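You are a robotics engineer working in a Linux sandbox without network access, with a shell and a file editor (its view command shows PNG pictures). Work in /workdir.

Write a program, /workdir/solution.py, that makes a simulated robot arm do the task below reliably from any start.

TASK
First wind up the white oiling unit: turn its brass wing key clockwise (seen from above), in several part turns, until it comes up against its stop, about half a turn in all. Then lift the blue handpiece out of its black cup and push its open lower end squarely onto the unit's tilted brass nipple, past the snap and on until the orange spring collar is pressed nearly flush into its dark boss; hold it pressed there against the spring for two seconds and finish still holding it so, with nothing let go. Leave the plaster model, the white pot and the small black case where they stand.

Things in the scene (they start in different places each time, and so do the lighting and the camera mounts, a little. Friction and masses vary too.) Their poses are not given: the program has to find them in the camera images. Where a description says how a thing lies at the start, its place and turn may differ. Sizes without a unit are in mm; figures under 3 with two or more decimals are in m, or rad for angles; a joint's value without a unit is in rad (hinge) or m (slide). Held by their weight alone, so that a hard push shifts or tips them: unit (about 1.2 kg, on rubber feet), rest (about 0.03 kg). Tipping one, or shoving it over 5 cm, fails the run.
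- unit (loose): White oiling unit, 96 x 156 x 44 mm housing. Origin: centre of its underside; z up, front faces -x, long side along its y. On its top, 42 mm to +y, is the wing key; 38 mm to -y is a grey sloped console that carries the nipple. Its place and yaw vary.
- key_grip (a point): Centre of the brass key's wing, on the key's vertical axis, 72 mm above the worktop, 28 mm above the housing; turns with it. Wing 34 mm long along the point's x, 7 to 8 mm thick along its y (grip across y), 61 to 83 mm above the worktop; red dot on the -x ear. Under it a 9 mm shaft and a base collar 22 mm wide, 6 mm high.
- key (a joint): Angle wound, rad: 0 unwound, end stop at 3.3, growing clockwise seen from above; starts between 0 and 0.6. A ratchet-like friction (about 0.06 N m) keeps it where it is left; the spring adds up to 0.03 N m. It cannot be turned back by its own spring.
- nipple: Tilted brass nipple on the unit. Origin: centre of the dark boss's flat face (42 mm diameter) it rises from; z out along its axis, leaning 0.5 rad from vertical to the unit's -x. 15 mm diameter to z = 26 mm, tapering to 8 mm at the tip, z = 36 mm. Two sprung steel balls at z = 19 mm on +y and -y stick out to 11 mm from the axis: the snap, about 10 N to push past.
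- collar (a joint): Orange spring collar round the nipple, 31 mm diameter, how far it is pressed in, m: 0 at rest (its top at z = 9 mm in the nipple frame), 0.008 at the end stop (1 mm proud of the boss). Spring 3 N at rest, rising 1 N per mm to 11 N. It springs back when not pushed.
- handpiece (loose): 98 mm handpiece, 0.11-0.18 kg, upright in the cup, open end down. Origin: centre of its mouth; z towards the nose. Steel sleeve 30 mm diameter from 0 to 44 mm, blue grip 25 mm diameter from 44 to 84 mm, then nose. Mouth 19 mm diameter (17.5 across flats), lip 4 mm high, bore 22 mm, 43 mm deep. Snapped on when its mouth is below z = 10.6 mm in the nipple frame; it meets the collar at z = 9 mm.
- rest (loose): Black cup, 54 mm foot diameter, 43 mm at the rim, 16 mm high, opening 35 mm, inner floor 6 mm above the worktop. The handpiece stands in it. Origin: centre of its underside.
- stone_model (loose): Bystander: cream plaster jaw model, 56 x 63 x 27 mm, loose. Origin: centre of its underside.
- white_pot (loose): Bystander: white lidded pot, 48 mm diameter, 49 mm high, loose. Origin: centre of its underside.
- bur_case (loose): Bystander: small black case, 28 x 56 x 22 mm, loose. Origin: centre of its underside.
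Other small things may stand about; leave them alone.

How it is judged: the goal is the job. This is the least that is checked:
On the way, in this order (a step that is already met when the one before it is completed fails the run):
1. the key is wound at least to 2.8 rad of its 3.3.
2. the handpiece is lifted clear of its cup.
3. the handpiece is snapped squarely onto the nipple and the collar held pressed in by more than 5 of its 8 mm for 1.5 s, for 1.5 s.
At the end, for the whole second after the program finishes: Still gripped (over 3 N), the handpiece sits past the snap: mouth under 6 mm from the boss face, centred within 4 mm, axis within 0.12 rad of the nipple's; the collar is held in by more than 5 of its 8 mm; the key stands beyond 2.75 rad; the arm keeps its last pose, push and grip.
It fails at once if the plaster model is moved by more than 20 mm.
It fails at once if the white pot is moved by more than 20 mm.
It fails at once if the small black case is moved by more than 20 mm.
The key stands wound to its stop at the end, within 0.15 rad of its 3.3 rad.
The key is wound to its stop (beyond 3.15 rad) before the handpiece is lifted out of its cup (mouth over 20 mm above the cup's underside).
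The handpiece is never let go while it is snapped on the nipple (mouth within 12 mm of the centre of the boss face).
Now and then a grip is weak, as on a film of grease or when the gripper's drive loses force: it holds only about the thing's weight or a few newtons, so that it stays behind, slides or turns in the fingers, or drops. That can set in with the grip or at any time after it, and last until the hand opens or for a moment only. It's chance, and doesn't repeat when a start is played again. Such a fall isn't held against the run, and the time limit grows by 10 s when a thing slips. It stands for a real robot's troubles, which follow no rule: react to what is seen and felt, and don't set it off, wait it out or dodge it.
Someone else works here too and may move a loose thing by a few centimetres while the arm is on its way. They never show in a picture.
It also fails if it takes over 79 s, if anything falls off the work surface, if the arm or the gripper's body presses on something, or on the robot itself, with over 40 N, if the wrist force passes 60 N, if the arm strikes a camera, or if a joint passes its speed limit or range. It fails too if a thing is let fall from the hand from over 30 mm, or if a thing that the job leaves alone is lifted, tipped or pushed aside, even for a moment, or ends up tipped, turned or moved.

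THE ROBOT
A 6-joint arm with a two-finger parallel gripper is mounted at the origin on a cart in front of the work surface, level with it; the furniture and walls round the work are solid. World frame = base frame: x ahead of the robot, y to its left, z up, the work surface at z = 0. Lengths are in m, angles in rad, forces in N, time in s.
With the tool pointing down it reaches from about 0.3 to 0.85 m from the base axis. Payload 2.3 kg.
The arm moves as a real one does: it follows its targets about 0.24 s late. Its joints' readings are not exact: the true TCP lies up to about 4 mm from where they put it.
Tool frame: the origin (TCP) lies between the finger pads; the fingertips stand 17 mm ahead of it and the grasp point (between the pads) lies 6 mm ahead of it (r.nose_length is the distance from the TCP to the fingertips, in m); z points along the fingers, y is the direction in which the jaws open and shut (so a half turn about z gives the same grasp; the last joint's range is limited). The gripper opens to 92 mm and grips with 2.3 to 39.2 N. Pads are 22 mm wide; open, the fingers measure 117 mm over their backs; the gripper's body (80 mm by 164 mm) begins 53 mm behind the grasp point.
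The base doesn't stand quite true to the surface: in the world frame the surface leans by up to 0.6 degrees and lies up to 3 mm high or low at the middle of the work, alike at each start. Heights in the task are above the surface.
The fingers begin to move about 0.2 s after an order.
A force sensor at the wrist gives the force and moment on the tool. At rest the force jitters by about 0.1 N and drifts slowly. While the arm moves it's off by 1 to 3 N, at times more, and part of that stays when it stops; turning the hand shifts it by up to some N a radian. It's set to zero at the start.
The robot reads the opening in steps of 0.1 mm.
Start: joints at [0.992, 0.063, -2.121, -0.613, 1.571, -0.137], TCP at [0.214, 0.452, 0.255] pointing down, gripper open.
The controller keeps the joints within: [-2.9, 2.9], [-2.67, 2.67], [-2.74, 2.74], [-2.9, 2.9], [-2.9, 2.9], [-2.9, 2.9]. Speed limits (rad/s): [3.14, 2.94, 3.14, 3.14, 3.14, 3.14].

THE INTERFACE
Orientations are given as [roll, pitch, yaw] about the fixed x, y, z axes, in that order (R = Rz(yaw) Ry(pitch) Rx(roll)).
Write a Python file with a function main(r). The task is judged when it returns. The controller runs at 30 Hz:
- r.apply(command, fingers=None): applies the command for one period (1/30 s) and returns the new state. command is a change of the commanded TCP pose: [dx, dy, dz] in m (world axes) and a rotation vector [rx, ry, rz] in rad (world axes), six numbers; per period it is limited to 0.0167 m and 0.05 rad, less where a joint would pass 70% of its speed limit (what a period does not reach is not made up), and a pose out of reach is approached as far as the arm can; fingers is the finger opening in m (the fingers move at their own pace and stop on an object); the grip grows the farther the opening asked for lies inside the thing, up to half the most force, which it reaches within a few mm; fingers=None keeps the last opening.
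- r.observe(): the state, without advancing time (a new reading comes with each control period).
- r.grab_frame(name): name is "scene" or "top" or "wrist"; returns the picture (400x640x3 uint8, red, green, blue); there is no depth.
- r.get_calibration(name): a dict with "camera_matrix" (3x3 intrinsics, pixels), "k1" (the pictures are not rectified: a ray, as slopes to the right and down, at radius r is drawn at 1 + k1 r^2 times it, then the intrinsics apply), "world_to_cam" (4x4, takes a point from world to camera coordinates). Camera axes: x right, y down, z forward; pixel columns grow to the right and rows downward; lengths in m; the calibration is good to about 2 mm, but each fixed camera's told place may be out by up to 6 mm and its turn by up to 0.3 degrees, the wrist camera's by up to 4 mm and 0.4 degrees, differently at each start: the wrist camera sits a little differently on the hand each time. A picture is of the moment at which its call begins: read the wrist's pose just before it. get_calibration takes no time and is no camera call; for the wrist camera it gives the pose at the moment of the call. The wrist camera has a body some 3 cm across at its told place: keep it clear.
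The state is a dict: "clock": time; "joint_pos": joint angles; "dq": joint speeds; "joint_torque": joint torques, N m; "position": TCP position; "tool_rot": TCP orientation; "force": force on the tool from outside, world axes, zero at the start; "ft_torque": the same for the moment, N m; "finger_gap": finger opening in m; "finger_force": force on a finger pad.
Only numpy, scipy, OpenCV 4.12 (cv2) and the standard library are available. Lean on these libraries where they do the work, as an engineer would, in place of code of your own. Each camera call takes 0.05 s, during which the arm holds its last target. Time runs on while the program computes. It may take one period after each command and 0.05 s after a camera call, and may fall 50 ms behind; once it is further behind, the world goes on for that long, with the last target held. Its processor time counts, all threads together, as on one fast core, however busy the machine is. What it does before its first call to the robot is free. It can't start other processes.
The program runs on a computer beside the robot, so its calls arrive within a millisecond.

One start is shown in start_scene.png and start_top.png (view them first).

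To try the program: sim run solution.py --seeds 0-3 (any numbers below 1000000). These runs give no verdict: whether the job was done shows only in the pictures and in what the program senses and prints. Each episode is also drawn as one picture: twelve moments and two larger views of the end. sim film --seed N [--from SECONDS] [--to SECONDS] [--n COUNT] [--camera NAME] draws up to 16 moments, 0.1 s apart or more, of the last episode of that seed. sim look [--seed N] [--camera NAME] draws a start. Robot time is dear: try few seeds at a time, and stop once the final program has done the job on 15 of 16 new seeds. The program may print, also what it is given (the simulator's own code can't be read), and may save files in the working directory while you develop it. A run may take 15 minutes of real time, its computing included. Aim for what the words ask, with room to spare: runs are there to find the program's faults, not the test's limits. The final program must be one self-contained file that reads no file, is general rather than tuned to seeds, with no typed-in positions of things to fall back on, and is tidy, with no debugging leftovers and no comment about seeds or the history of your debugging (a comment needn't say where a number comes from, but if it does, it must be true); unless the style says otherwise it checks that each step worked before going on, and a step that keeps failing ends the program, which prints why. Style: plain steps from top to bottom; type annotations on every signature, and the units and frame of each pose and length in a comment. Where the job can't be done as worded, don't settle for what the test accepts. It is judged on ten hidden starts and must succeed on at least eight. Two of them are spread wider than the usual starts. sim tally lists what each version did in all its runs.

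```bash
cd /workdir; ls -la; sim --help; nproc; python3 -V
```

View /workdir/start_scene.png

View /workdir/start_top.png

```text
total 652
drwxr-xr-x  3 agent agent   4096 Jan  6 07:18 .
drwxr-xr-x 23 root  root    4096 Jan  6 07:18 ..
drwxr-xr-x  2 agent agent   4096 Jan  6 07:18 pics
-rw-r--r--  1 agent agent 238087 Jan  1  1970 start_scene.png
-rw-r--r--  1 agent agent 410332 Jan  1  1970 start_top.png
usage: sim [-h] {run,look,film,tally} ...

positional arguments:
  {run,look,film,tally}

options:
  -h, --help            show this help message and exit
4
Python 3.13.15
```

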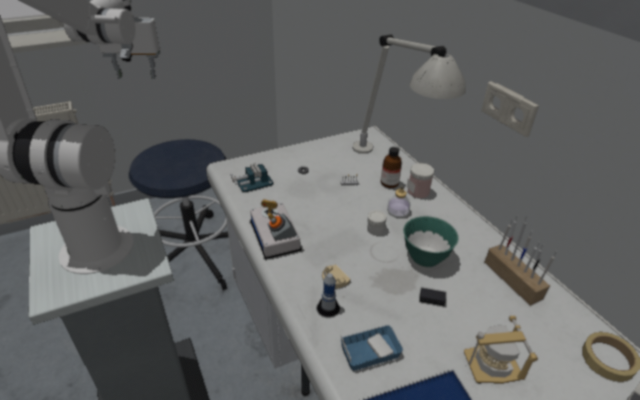

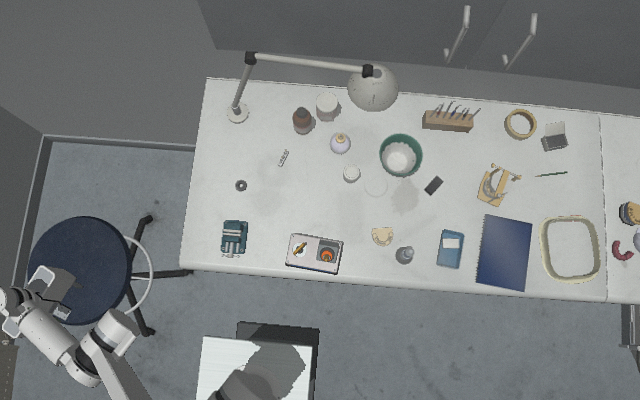

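```bash
cd /workdir; sim run -h; sim look -h; sim film -h; sim tally; ls pics; for s in 1 2 3 4 5 6; do sim look --seed $s --camera top; done; sim look --seed 1 --camera wrist
```

```text
usage: sim run [-h] [--seeds SEEDS] [--film] program

positional arguments:
  program

options:
  -h, --help     show this help message and exit
  --seeds SEEDS
  --film
usage: sim look [-h] [--seed SEED] [--camera CAMERA]

options:
  -h, --help       show this help message and exit
  --seed SEED
  --camera CAMERA
usage: sim film [-h] [--seed SEED] [--from START] [--to STOP] [--n N]
                [--camera CAMERA]

options:
  -h, --help       show this help message and exit
  --seed SEED
  --from START
  --to STOP
  --n N
  --camera CAMERA
no runs yet
picture: /workdir/pics/look_1.png
picture: /workdir/pics/look_2.png
picture: /workdir/pics/look_3.png
picture: /workdir/pics/look_4.png
picture: /workdir/pics/look_5.png
picture: /workdir/pics/look_6.png
picture: /workdir/pics/look_7.png
```

```bash
cd /workdir; python3 -c "
import cv2,numpy as np
im=[cv2.imread(f'pics/look_{i}.png') for i in range(1,8)]
print([i.shape for i in im])
cv2.imwrite('m.png',np.vstack([np.hstack(im[i:i+2]) for i in (0,2,4)]))"
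```

View /workdir/m.png

View /workdir/pics/look_7.png

```text
[(400, 640, 3), (400, 640, 3), (400, 640, 3), (400, 640, 3), (400, 640, 3), (400, 640, 3), (400, 640, 3)]
```

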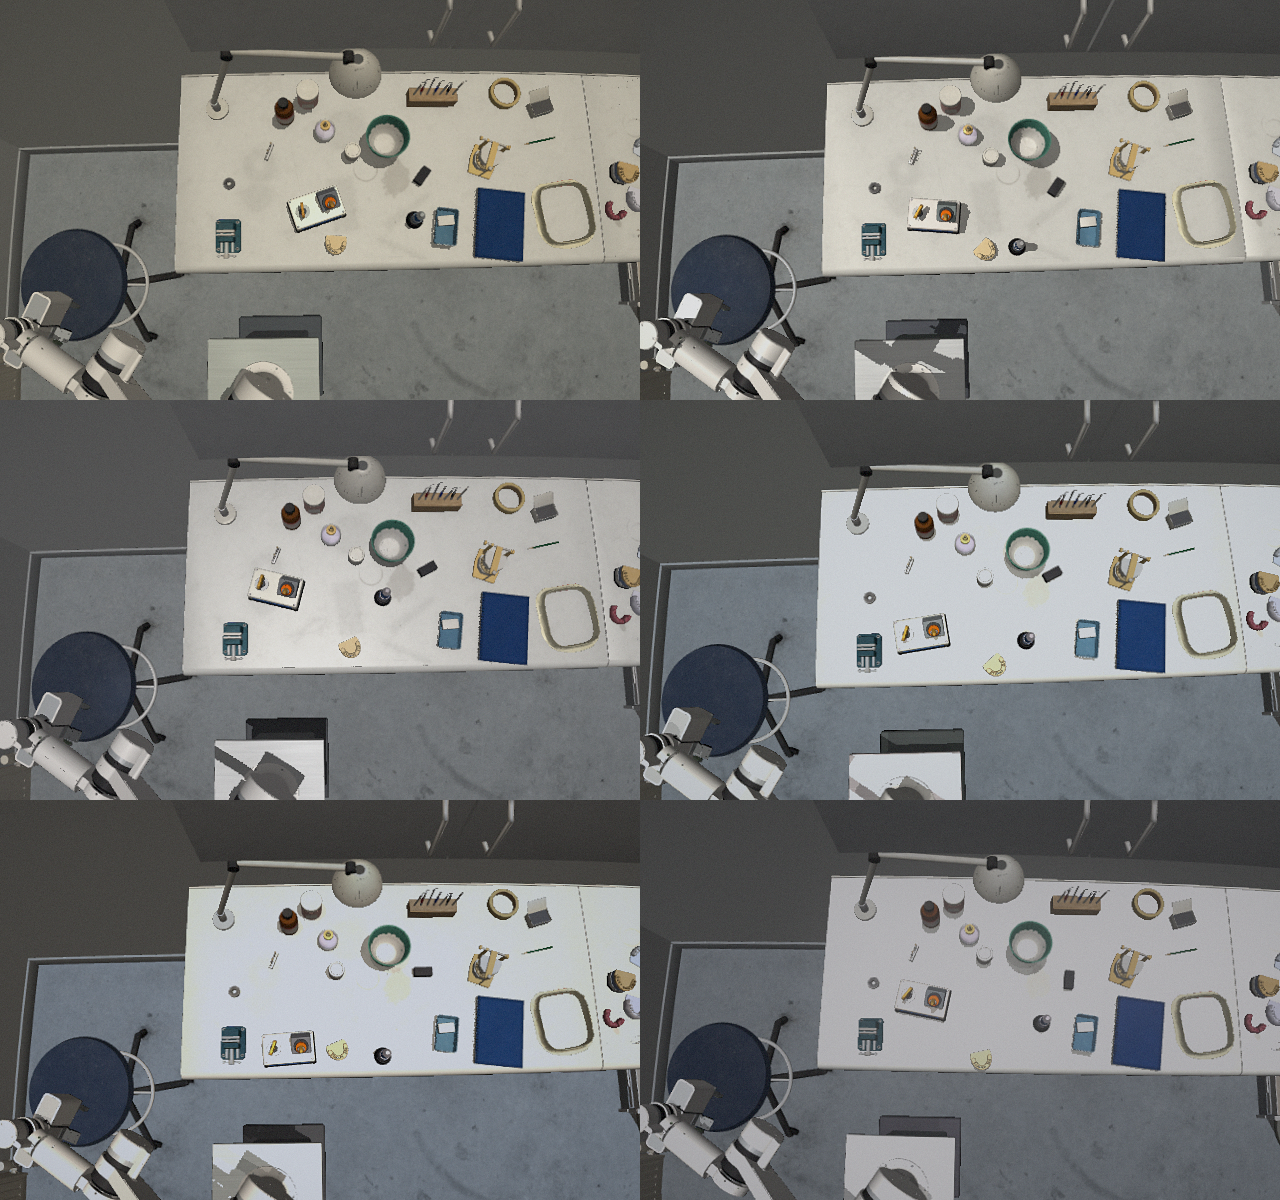

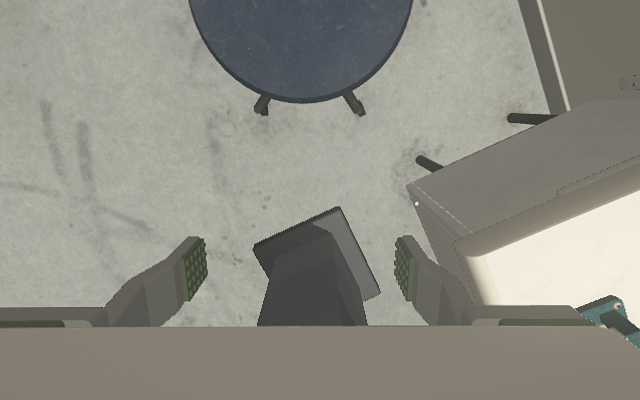

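```bash
cd /workdir; mkdir -p d; cat > probe0.py <<'E'
import numpy as np, cv2, pickle
def main(r):
    np.set_printoptions(precision=4,suppress=True)
    s=r.observe(); print(s); print(r.nose_length, [a for a in dir(r) if a[0]!='_'])
    for n in ('scene','top','wrist'):
        c=r.get_calibration(n); print(n,c); print(np.linalg.inv(c['world_to_cam']))
    from scipy.spatial.transform import Rotation as Ro
    T=np.eye(4); T[:3,3]=s['position']; T[:3,:3]=Ro.from_euler('xyz',s['tool_rot']).as_matrix()
    print(T); print(np.linalg.inv(T)@np.linalg.inv(c['world_to_cam']))
E
sim run probe0.py --seeds 1
```

```text
seed 1: ran (1.3 s)
  peaks (forces smoothed over 0.04 s; joint_speed as a share of its limit): {'wrist_N': 0.01, 'joint_speed': 0.0}
  printed:
    {'clock': 0.0, 'joint_pos': array([ 0.992 ,  0.0639, -2.1215, -0.6126,  1.5708, -0.137 ]), 'dq': array([-0.0002,  0.0001, -0.0003, -0.0001,  0.0015,  0.0012]), 'joint_torque': array([ -0.0959, -15.5359,  13.7636,  -3.7509,   0.0458,   0.0558]), 'position': array([0.2135, 0.4516, 0.2547]), 'tool_rot': array([-3.1413,  0.0021,  1.129 ]), 'force': array([0., 0., 0.]), 'ft_torque': array([0.0082, 0.0055, 0.0031]), 'finger_force': 0.0, 'finger_gap': 0.0918}
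    0.017 ['MotionError', 'apply', 'get_calibration', 'grab_frame', 'nose_length', 'observe']
    scene {'camera_matrix': array([[456.7479,   0.    , 321.4863],
           [  0.    , 456.7479, 195.2872],
           [  0.    ,   0.    ,   1.    ]]), 'k1': -0.009377060647171009, 'world_to_cam': array([[ 0.9003, -0.4352, -0.0112, -0.5629],
           [-0.2765, -0.5518, -0.7868,  0.1284],
           [ 0.3362,  0.7114, -0.6171,  1.1352],
           [ 0.    ,  0.    ,  0.    ,  1.    ]])}
    [[ 0.9003 -0.2765  0.3362  0.1605]
     [-0.4352 -0.5518  0.7114 -0.9817]
     [-0.0112 -0.7868 -0.6171  0.7953]
     [ 0.      0.      0.      1.    ]]
    top {'camera_matrix': array([[465.5321,   0.    , 317.5087],
           [  0.    , 465.5321, 206.6639],
           [  0.    ,   0.    ,   1.    ]]), 'k1': -0.10380079050305861, 'world_to_cam': array([[-0.019 , -0.9998,  0.0007, -0.1474],
           [-0.9875,  0.0187, -0.1566,  0.5201],
           [ 0.1566, -0.0037, -0.9877,  1.2966],
           [ 0.    ,  0.    ,  0.    ,  1.    ]])}
    [[-0.019  -0.9875  0.1566  0.3077]
     [-0.9998  0.0187 -0.0037 -0.1523]
     [ 0.0007 -0.1566 -0.9877  1.3622]
     [ 0.      0.      0.      1.    ]]
    wrist {'camera_matrix': array([[334.0654,   0.    , 321.5235],
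           [  0.    , 334.0654, 193.7636],
           [  0.    ,   0.    ,   1.    ]]), 'k1': 0.009468816737853766, 'world_to_cam': array([[ 0.9043, -0.4269, -0.001 , -0.0061],
           [-0.4115, -0.8723,  0.264 ,  0.4471],
           [-0.1136, -0.2383, -0.9645,  0.5267],
           [ 0.    ,  0.    ,  0.    ,  1.    ]])}
    [[ 0.9043 -0.4115 -0.1136  0.2494]
     [-0.4269 -0.8723 -0.2383  0.5129]
     [-0.001   0.264  -0.9645  0.39  ]
     [ 0.      0.      0.      1.    ]]
    [[ 0.4276  0.904  -0.0012  0.2135]
     [ 0.904  -0.4276 -0.0018  0.4516]
     [-0.0021 -0.0003 -1.      0.2547]
     [ 0.      0.      0.      1.    ]]
    [[ 0.0007 -0.9651 -0.262   0.0705]
     [ 1.      0.0009 -0.0005  0.0062]
     [ 0.0007 -0.262   0.9651 -0.1355]
     [ 0.      0.      0.      1.    ]]
1 run
```

```bash
cd /workdir; cat > probe1.py <<'E'
import numpy as np, cv2, pickle
from scipy.spatial.transform import Rotation as Ro
def main(r):
    np.set_printoptions(precision=4,suppress=True)
    log=[]; tr=[]
    def snap(n):
        s=r.observe(); c=r.get_calibration(n); im=r.grab_frame(n); log.append((n,s,c,im)); return im,c
    s=r.observe(); P=[s['position'].copy(),Ro.from_euler('xyz',s['tool_rot'])]
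    def move(p,R,f=None):
        p=np.array(p); d=p-P[0]; w=(R*P[1].inv()).as_rotvec()
        n=int(30*max(.4,1.6*np.linalg.norm(d)/.35,1.6*np.linalg.norm(w)/1.4))
        u=np.linspace(0,1,n+1); u=u*u*(3-2*u)
        for k in np.diff(u): tr.append(r.apply(np.r_[d*k,w*k],f))
        for i in range(18): s=r.apply(np.zeros(6)); tr.append(s)
        P[:]=[p,R]
        print(round(s['clock'],2),s['position']-p,(Ro.from_euler('xyz',s['tool_rot'])*R.inv()).as_rotvec(),s['joint_pos'],s['force'])
    def hit(c,uv,z):
        x=cv2.undistortPoints(np.array([[uv]],float),c['camera_matrix'],np.array([c['k1'],0,0,0]))[0,0]
        T=np.linalg.inv(c['world_to_cam']); d=T[:3,:3]@np.r_[x,1]; return T[:3,3]+d*(z-T[2,3])/d[2]
    snap('scene'); im,c=snap('top')
    key=hit(c,(303,211),.07); col=hit(c,(329,202),.07); hp=hit(c,(417,218),.05)
    print(key,col,hp)
    D=lambda y,t=0:Ro.from_euler('z',y)*Ro.from_euler('y',-t)*Ro.from_euler('x',np.pi)
    move([.42,-.08,.25],D(0)); snap('wrist'); snap('top'); snap('scene')
    mid=(key+col)/2
    for y in (0,1.5): 
        move([mid[0],mid[1],.15],D(y)); snap('wrist')
    for y in (1.5,0,-1.5):
        move([key[0],key[1],.125],D(y),.03); snap('wrist')
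    a=np.arctan2(*(key-col)[1::-1])-np.pi/2
    ax=Ro.from_euler('z',a).apply([-np.sin(.5),0,np.cos(.5)])
    move(col+ax*.12,D(a,.5),.06); snap('wrist'); snap('scene')
    move([hp[0],hp[1],.2],D(0),.06); snap('wrist')
    move([hp[0],hp[1],.14],D(0),.06); snap('wrist')
    move([hp[0],hp[1],.14],D(-1.5),.0); snap('wrist')
    pickle.dump((log,tr),open('d/p1.pkl','wb'))
E
sim run probe1.py --seeds 1; python3 -c "
import pickle,cv2,numpy as np
log,tr=pickle.load(open('d/p1.pkl','rb'))
w=[l[3][...,::-1] for l in log if l[0]=='wrist']; print(len(w))
cv2.imwrite('m.png',np.vstack([np.hstack(w[i:i+2]) for i in (0,2,4)]))
w=w[6:]+[l[3][...,::-1] for l in log if l[0]=='scene'][1:]
cv2.imwrite('m2.png',np.vstack([np.hstack(w[i:i+2]) for i in (0,2,4)]))"
```

View /workdir/m.png

View /workdir/m2.png

```text
seed 1: ran (22.12 s)
  peaks (forces smoothed over 0.04 s; joint_speed as a share of its limit): {'wrist_N': 0.81, 'joint_speed': 0.47}
  printed:
    [ 0.5011 -0.1161  0.07  ] [ 0.5253 -0.1897  0.07  ] [ 0.4776 -0.4408  0.05  ]
    3.3 [0.0001 0.0008 0.0009] [-0.0004 -0.0023  0.001 ] [-0.3469 -0.1333 -2.3271 -0.6253  1.5712 -0.3478] [-0.9317 -0.0504  0.0258]
    4.75 [0.0001 0.0007 0.0024] [-0.0011 -0.004   0.0001] [-0.4164  0.382  -2.1514 -0.9667  1.5714 -0.4165] [-0.6824  0.1548  0.1243]
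    7.1 [0.0003 0.0004 0.0008] [ 0.0018 -0.0006 -0.0012] [-0.4174  0.386  -2.1483 -0.9633  1.5727 -1.9162] [0.2666 0.2772 0.0182]
    8.15 [ 0.0006 -0.0001  0.0013] [ 0.0017 -0.0011 -0.0003] [-0.3616  0.4196 -2.2337 -1.0829  1.5728 -1.8613] [0.3177 0.1155 0.1644]
    10.5 [0.0003 0.0004 0.0008] [-0.0002 -0.002   0.0012] [-0.3603  0.4211 -2.2363 -1.0886  1.5713 -0.3614] [-0.6906 -0.1035  0.0831]
    12.85 [0.     0.0005 0.0005] [-0.0018  0.0006  0.0012] [-0.3593  0.4211 -2.2356 -1.086   1.5689  1.1395] [-1.0052  1.0986  0.2298]
    15.6 [0.0003 0.0007 0.0006] [ 0.0006 -0.0014 -0.0008] [-0.7151  0.4511 -2.4436 -1.5977  1.9963 -0.973 ] [-0.7601 -0.2364 -0.3501]
    17.37 [0.0002 0.0012 0.0009] [-0.0001 -0.003   0.0009] [-0.8499  0.5115 -1.7067 -0.6495  1.573  -0.8508] [-0.6301 -0.1421 -0.2369]
    18.42 [0.0005 0.0001 0.0023] [-0.0015 -0.0031 -0.    ] [-0.8503  0.6209 -1.7538 -0.8071  1.5721 -0.8503] [-0.806  -0.1781  0.1097]
    20.77 [-0.0001 -0.      0.0008] [-0.0024 -0.0002  0.0003] [-0.8503  0.6233 -1.7548 -0.8093  1.5694  0.6494] [-1.0057  0.7683  0.1959]
seed 1 drawn, picture: /workdir/pics/film_2_1.png
1 run
10
```

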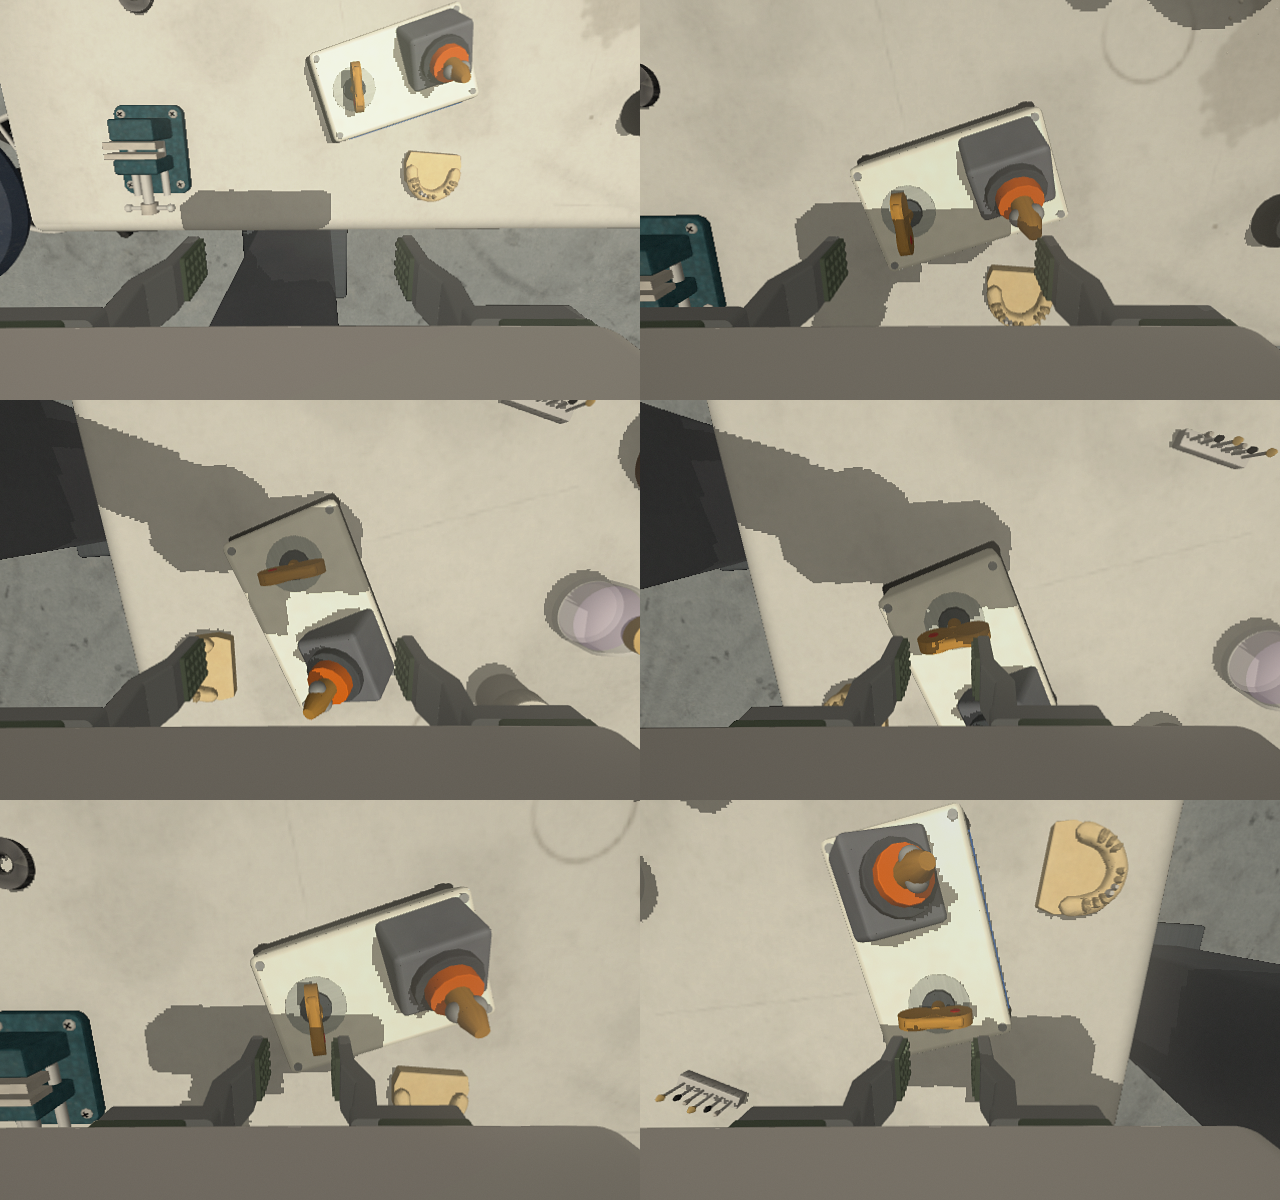

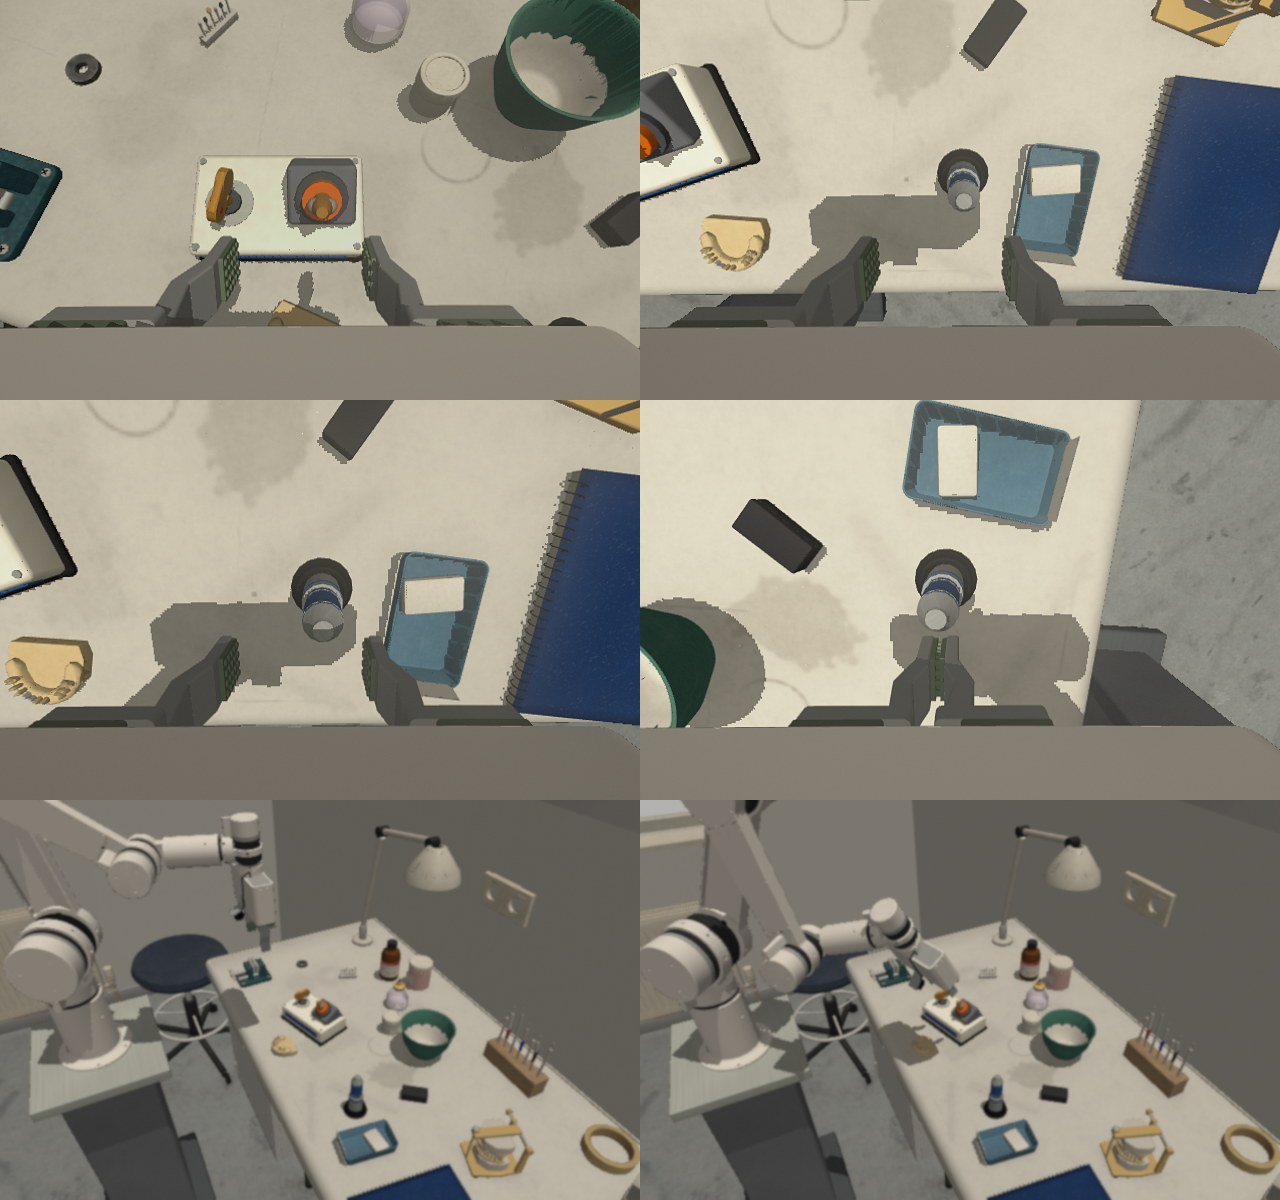

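```bash
cd /workdir; cat > kin.py <<'E'
import pickle,numpy as np
from scipy.spatial.transform import Rotation as Ro
from scipy.optimize import least_squares
np.set_printoptions(precision=4,suppress=True,linewidth=160)
log,tr=pickle.load(open('d/p1.pkl','rb'))
Q=np.array([s['joint_pos'] for s in tr]);P=np.array([s['position'] for s in tr]);R=Ro.from_euler('xyz',[s['tool_rot'] for s in tr])
# frames: 
def rots(q):
    e=lambda a,v:Ro.from_euler(a,v)
    R1=e('z',q[:,0]);R2=R1*e('y',q[:,1]);R3=R2*e('y',-q[:,2]);R4=R3*e('y',q[:,3]);return R1,R2,R3,R4
import itertools
R1,R2,R3,R4=rots(Q)
for ax,sg in itertools.product('xz',(1,-1)):
  for ax6,s6 in itertools.product('xyz',(1,-1)):
    R5=R4*Ro.from_euler(ax,sg*(Q[:,4]-np.pi/2));R6=R5*Ro.from_euler(ax6,s6*Q[:,5])
    E=R6.inv()*R; e=(E*E.mean().inv()).magnitude().max()
    if e<.05:
        print(ax,sg,ax6,s6,e,E.mean().as_matrix())
        A=np.concatenate([x.as_matrix() for x in (R1,R2,R3,R4,R5)],2).reshape(-1,15)
        x=np.linalg.lstsq(A,P.ravel(),rcond=1e-6)[0];print(x.reshape(5,3),np.abs(A@x-P.ravel()).max())
E
python3 kin.py; python3 -c "
import pickle,cv2,numpy as np
log,tr=pickle.load(open('d/p1.pkl','rb'))
w=[l[3][...,::-1] for l in log if l[0]=='wrist']
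z=lambda i,x,y,s=160:cv2.resize(w[i][y:y+s,x:x+s],(640,640),interpolation=cv2.INTER_CUBIC)
cv2.imwrite('m.png',np.vstack([np.hstack([z(5,170,0),z(5,220,160)]),np.hstack([z(4,350,90),z(9,220,140)])]))"
```

View /workdir/m.png

```text
z 1 x 1 1.1200358567715865e-15 [[ 0. -0.  1.]
 [ 0. -1. -0.]
 [ 1.  0. -0.]]
[[ 0.      0.0171  0.277 ]
 [ 0.      0.0171  0.3668]
 [ 0.      0.0171  0.3192]
 [-0.      0.0171  0.1055]
 [ 0.2038  0.      0.1055]] 9.992007221626409e-16
```

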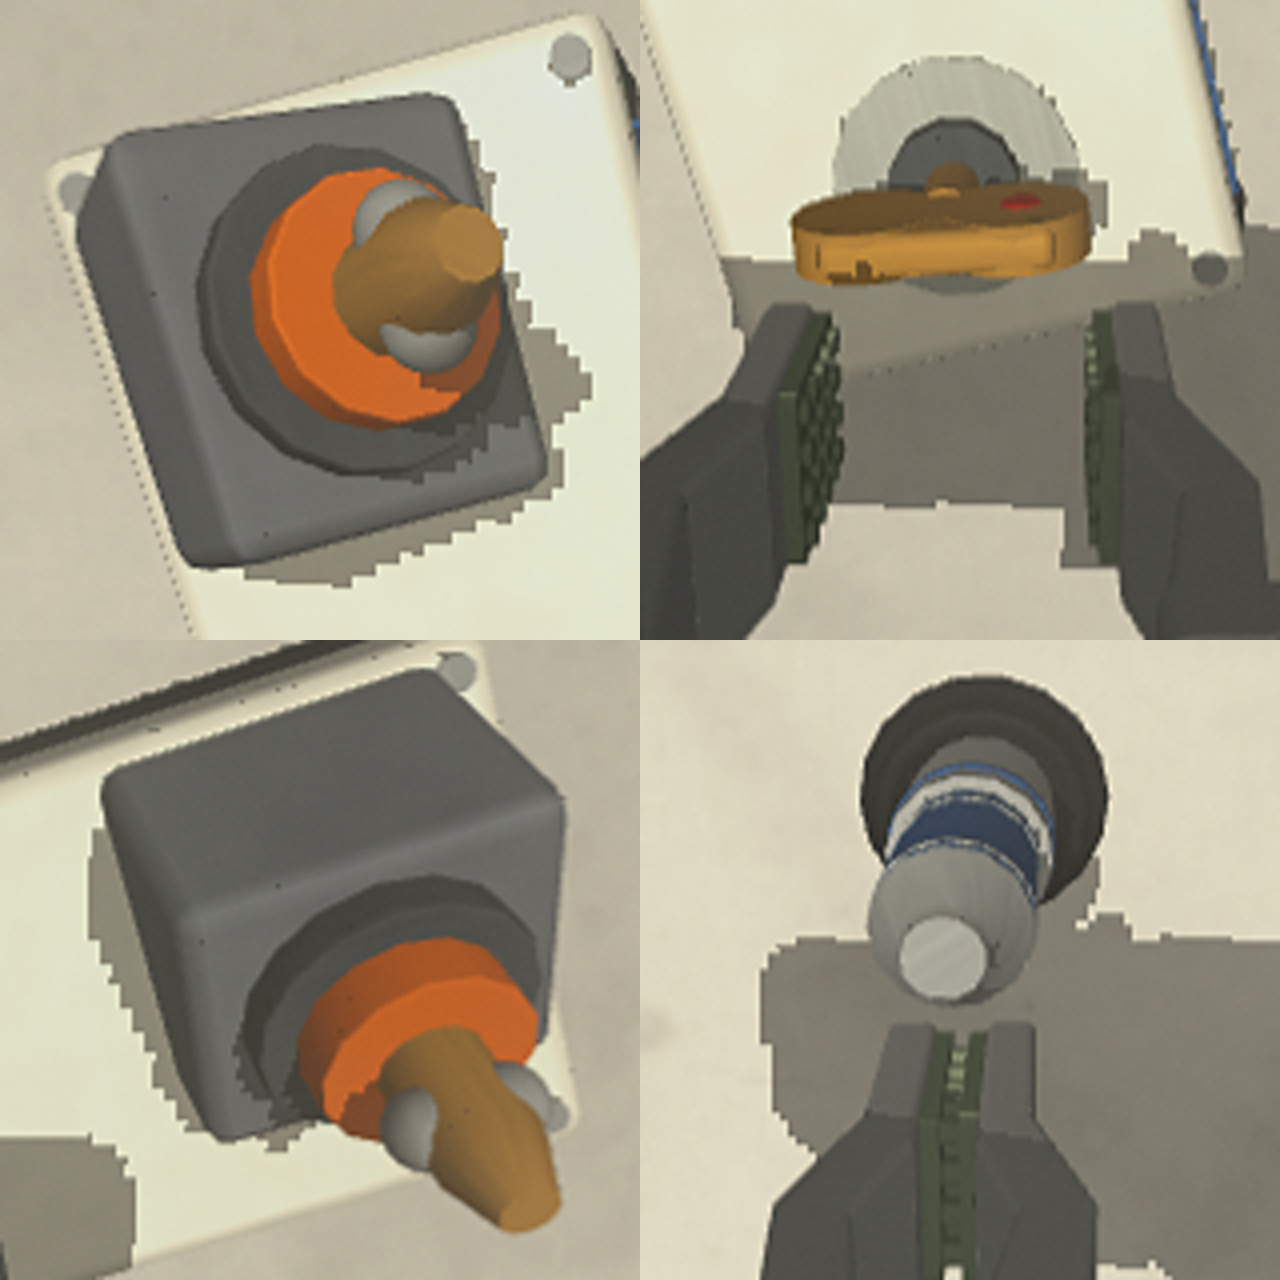

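```bash
cd /workdir; for s in 2 3 4 5 6 7 8 9; do sim look --seed $s --camera wrist; done; for s in 7 8 9 10 11 12 13 14 15 16 17 18; do sim look --seed $s --camera top; done | tail -1; python3 -c "
import cv2,numpy as np
im=[cv2.imread(f'pics/look_{i}.png') for i in range(7,16)]
z=[cv2.resize(np.hstack([i[220:330,160:230],i[220:330,380:450]]),None,fx=3,fy=3,interpolation=cv2.INTER_CUBIC) for i in im]
cv2.imwrite('m.png',np.vstack([np.hstack(z[i:i+3]) for i in (0,3,6)]))
im=[cv2.resize(cv2.imread(f'pics/look_{i}.png')[100:310,180:500],None,fx=1.4,fy=1.4) for i in range(16,28)]
cv2.imwrite('m2.png',np.vstack([np.hstack(im[i:i+3]) for i in (0,3,6,9)]))"
```

View /workdir/m.png

View /workdir/m2.png

```text
picture: /workdir/pics/look_8.png
picture: /workdir/pics/look_9.png
picture: /workdir/pics/look_10.png
picture: /workdir/pics/look_11.png
picture: /workdir/pics/look_12.png
picture: /workdir/pics/look_13.png
picture: /workdir/pics/look_14.png
picture: /workdir/pics/look_15.png
picture: /workdir/pics/look_27.png
```

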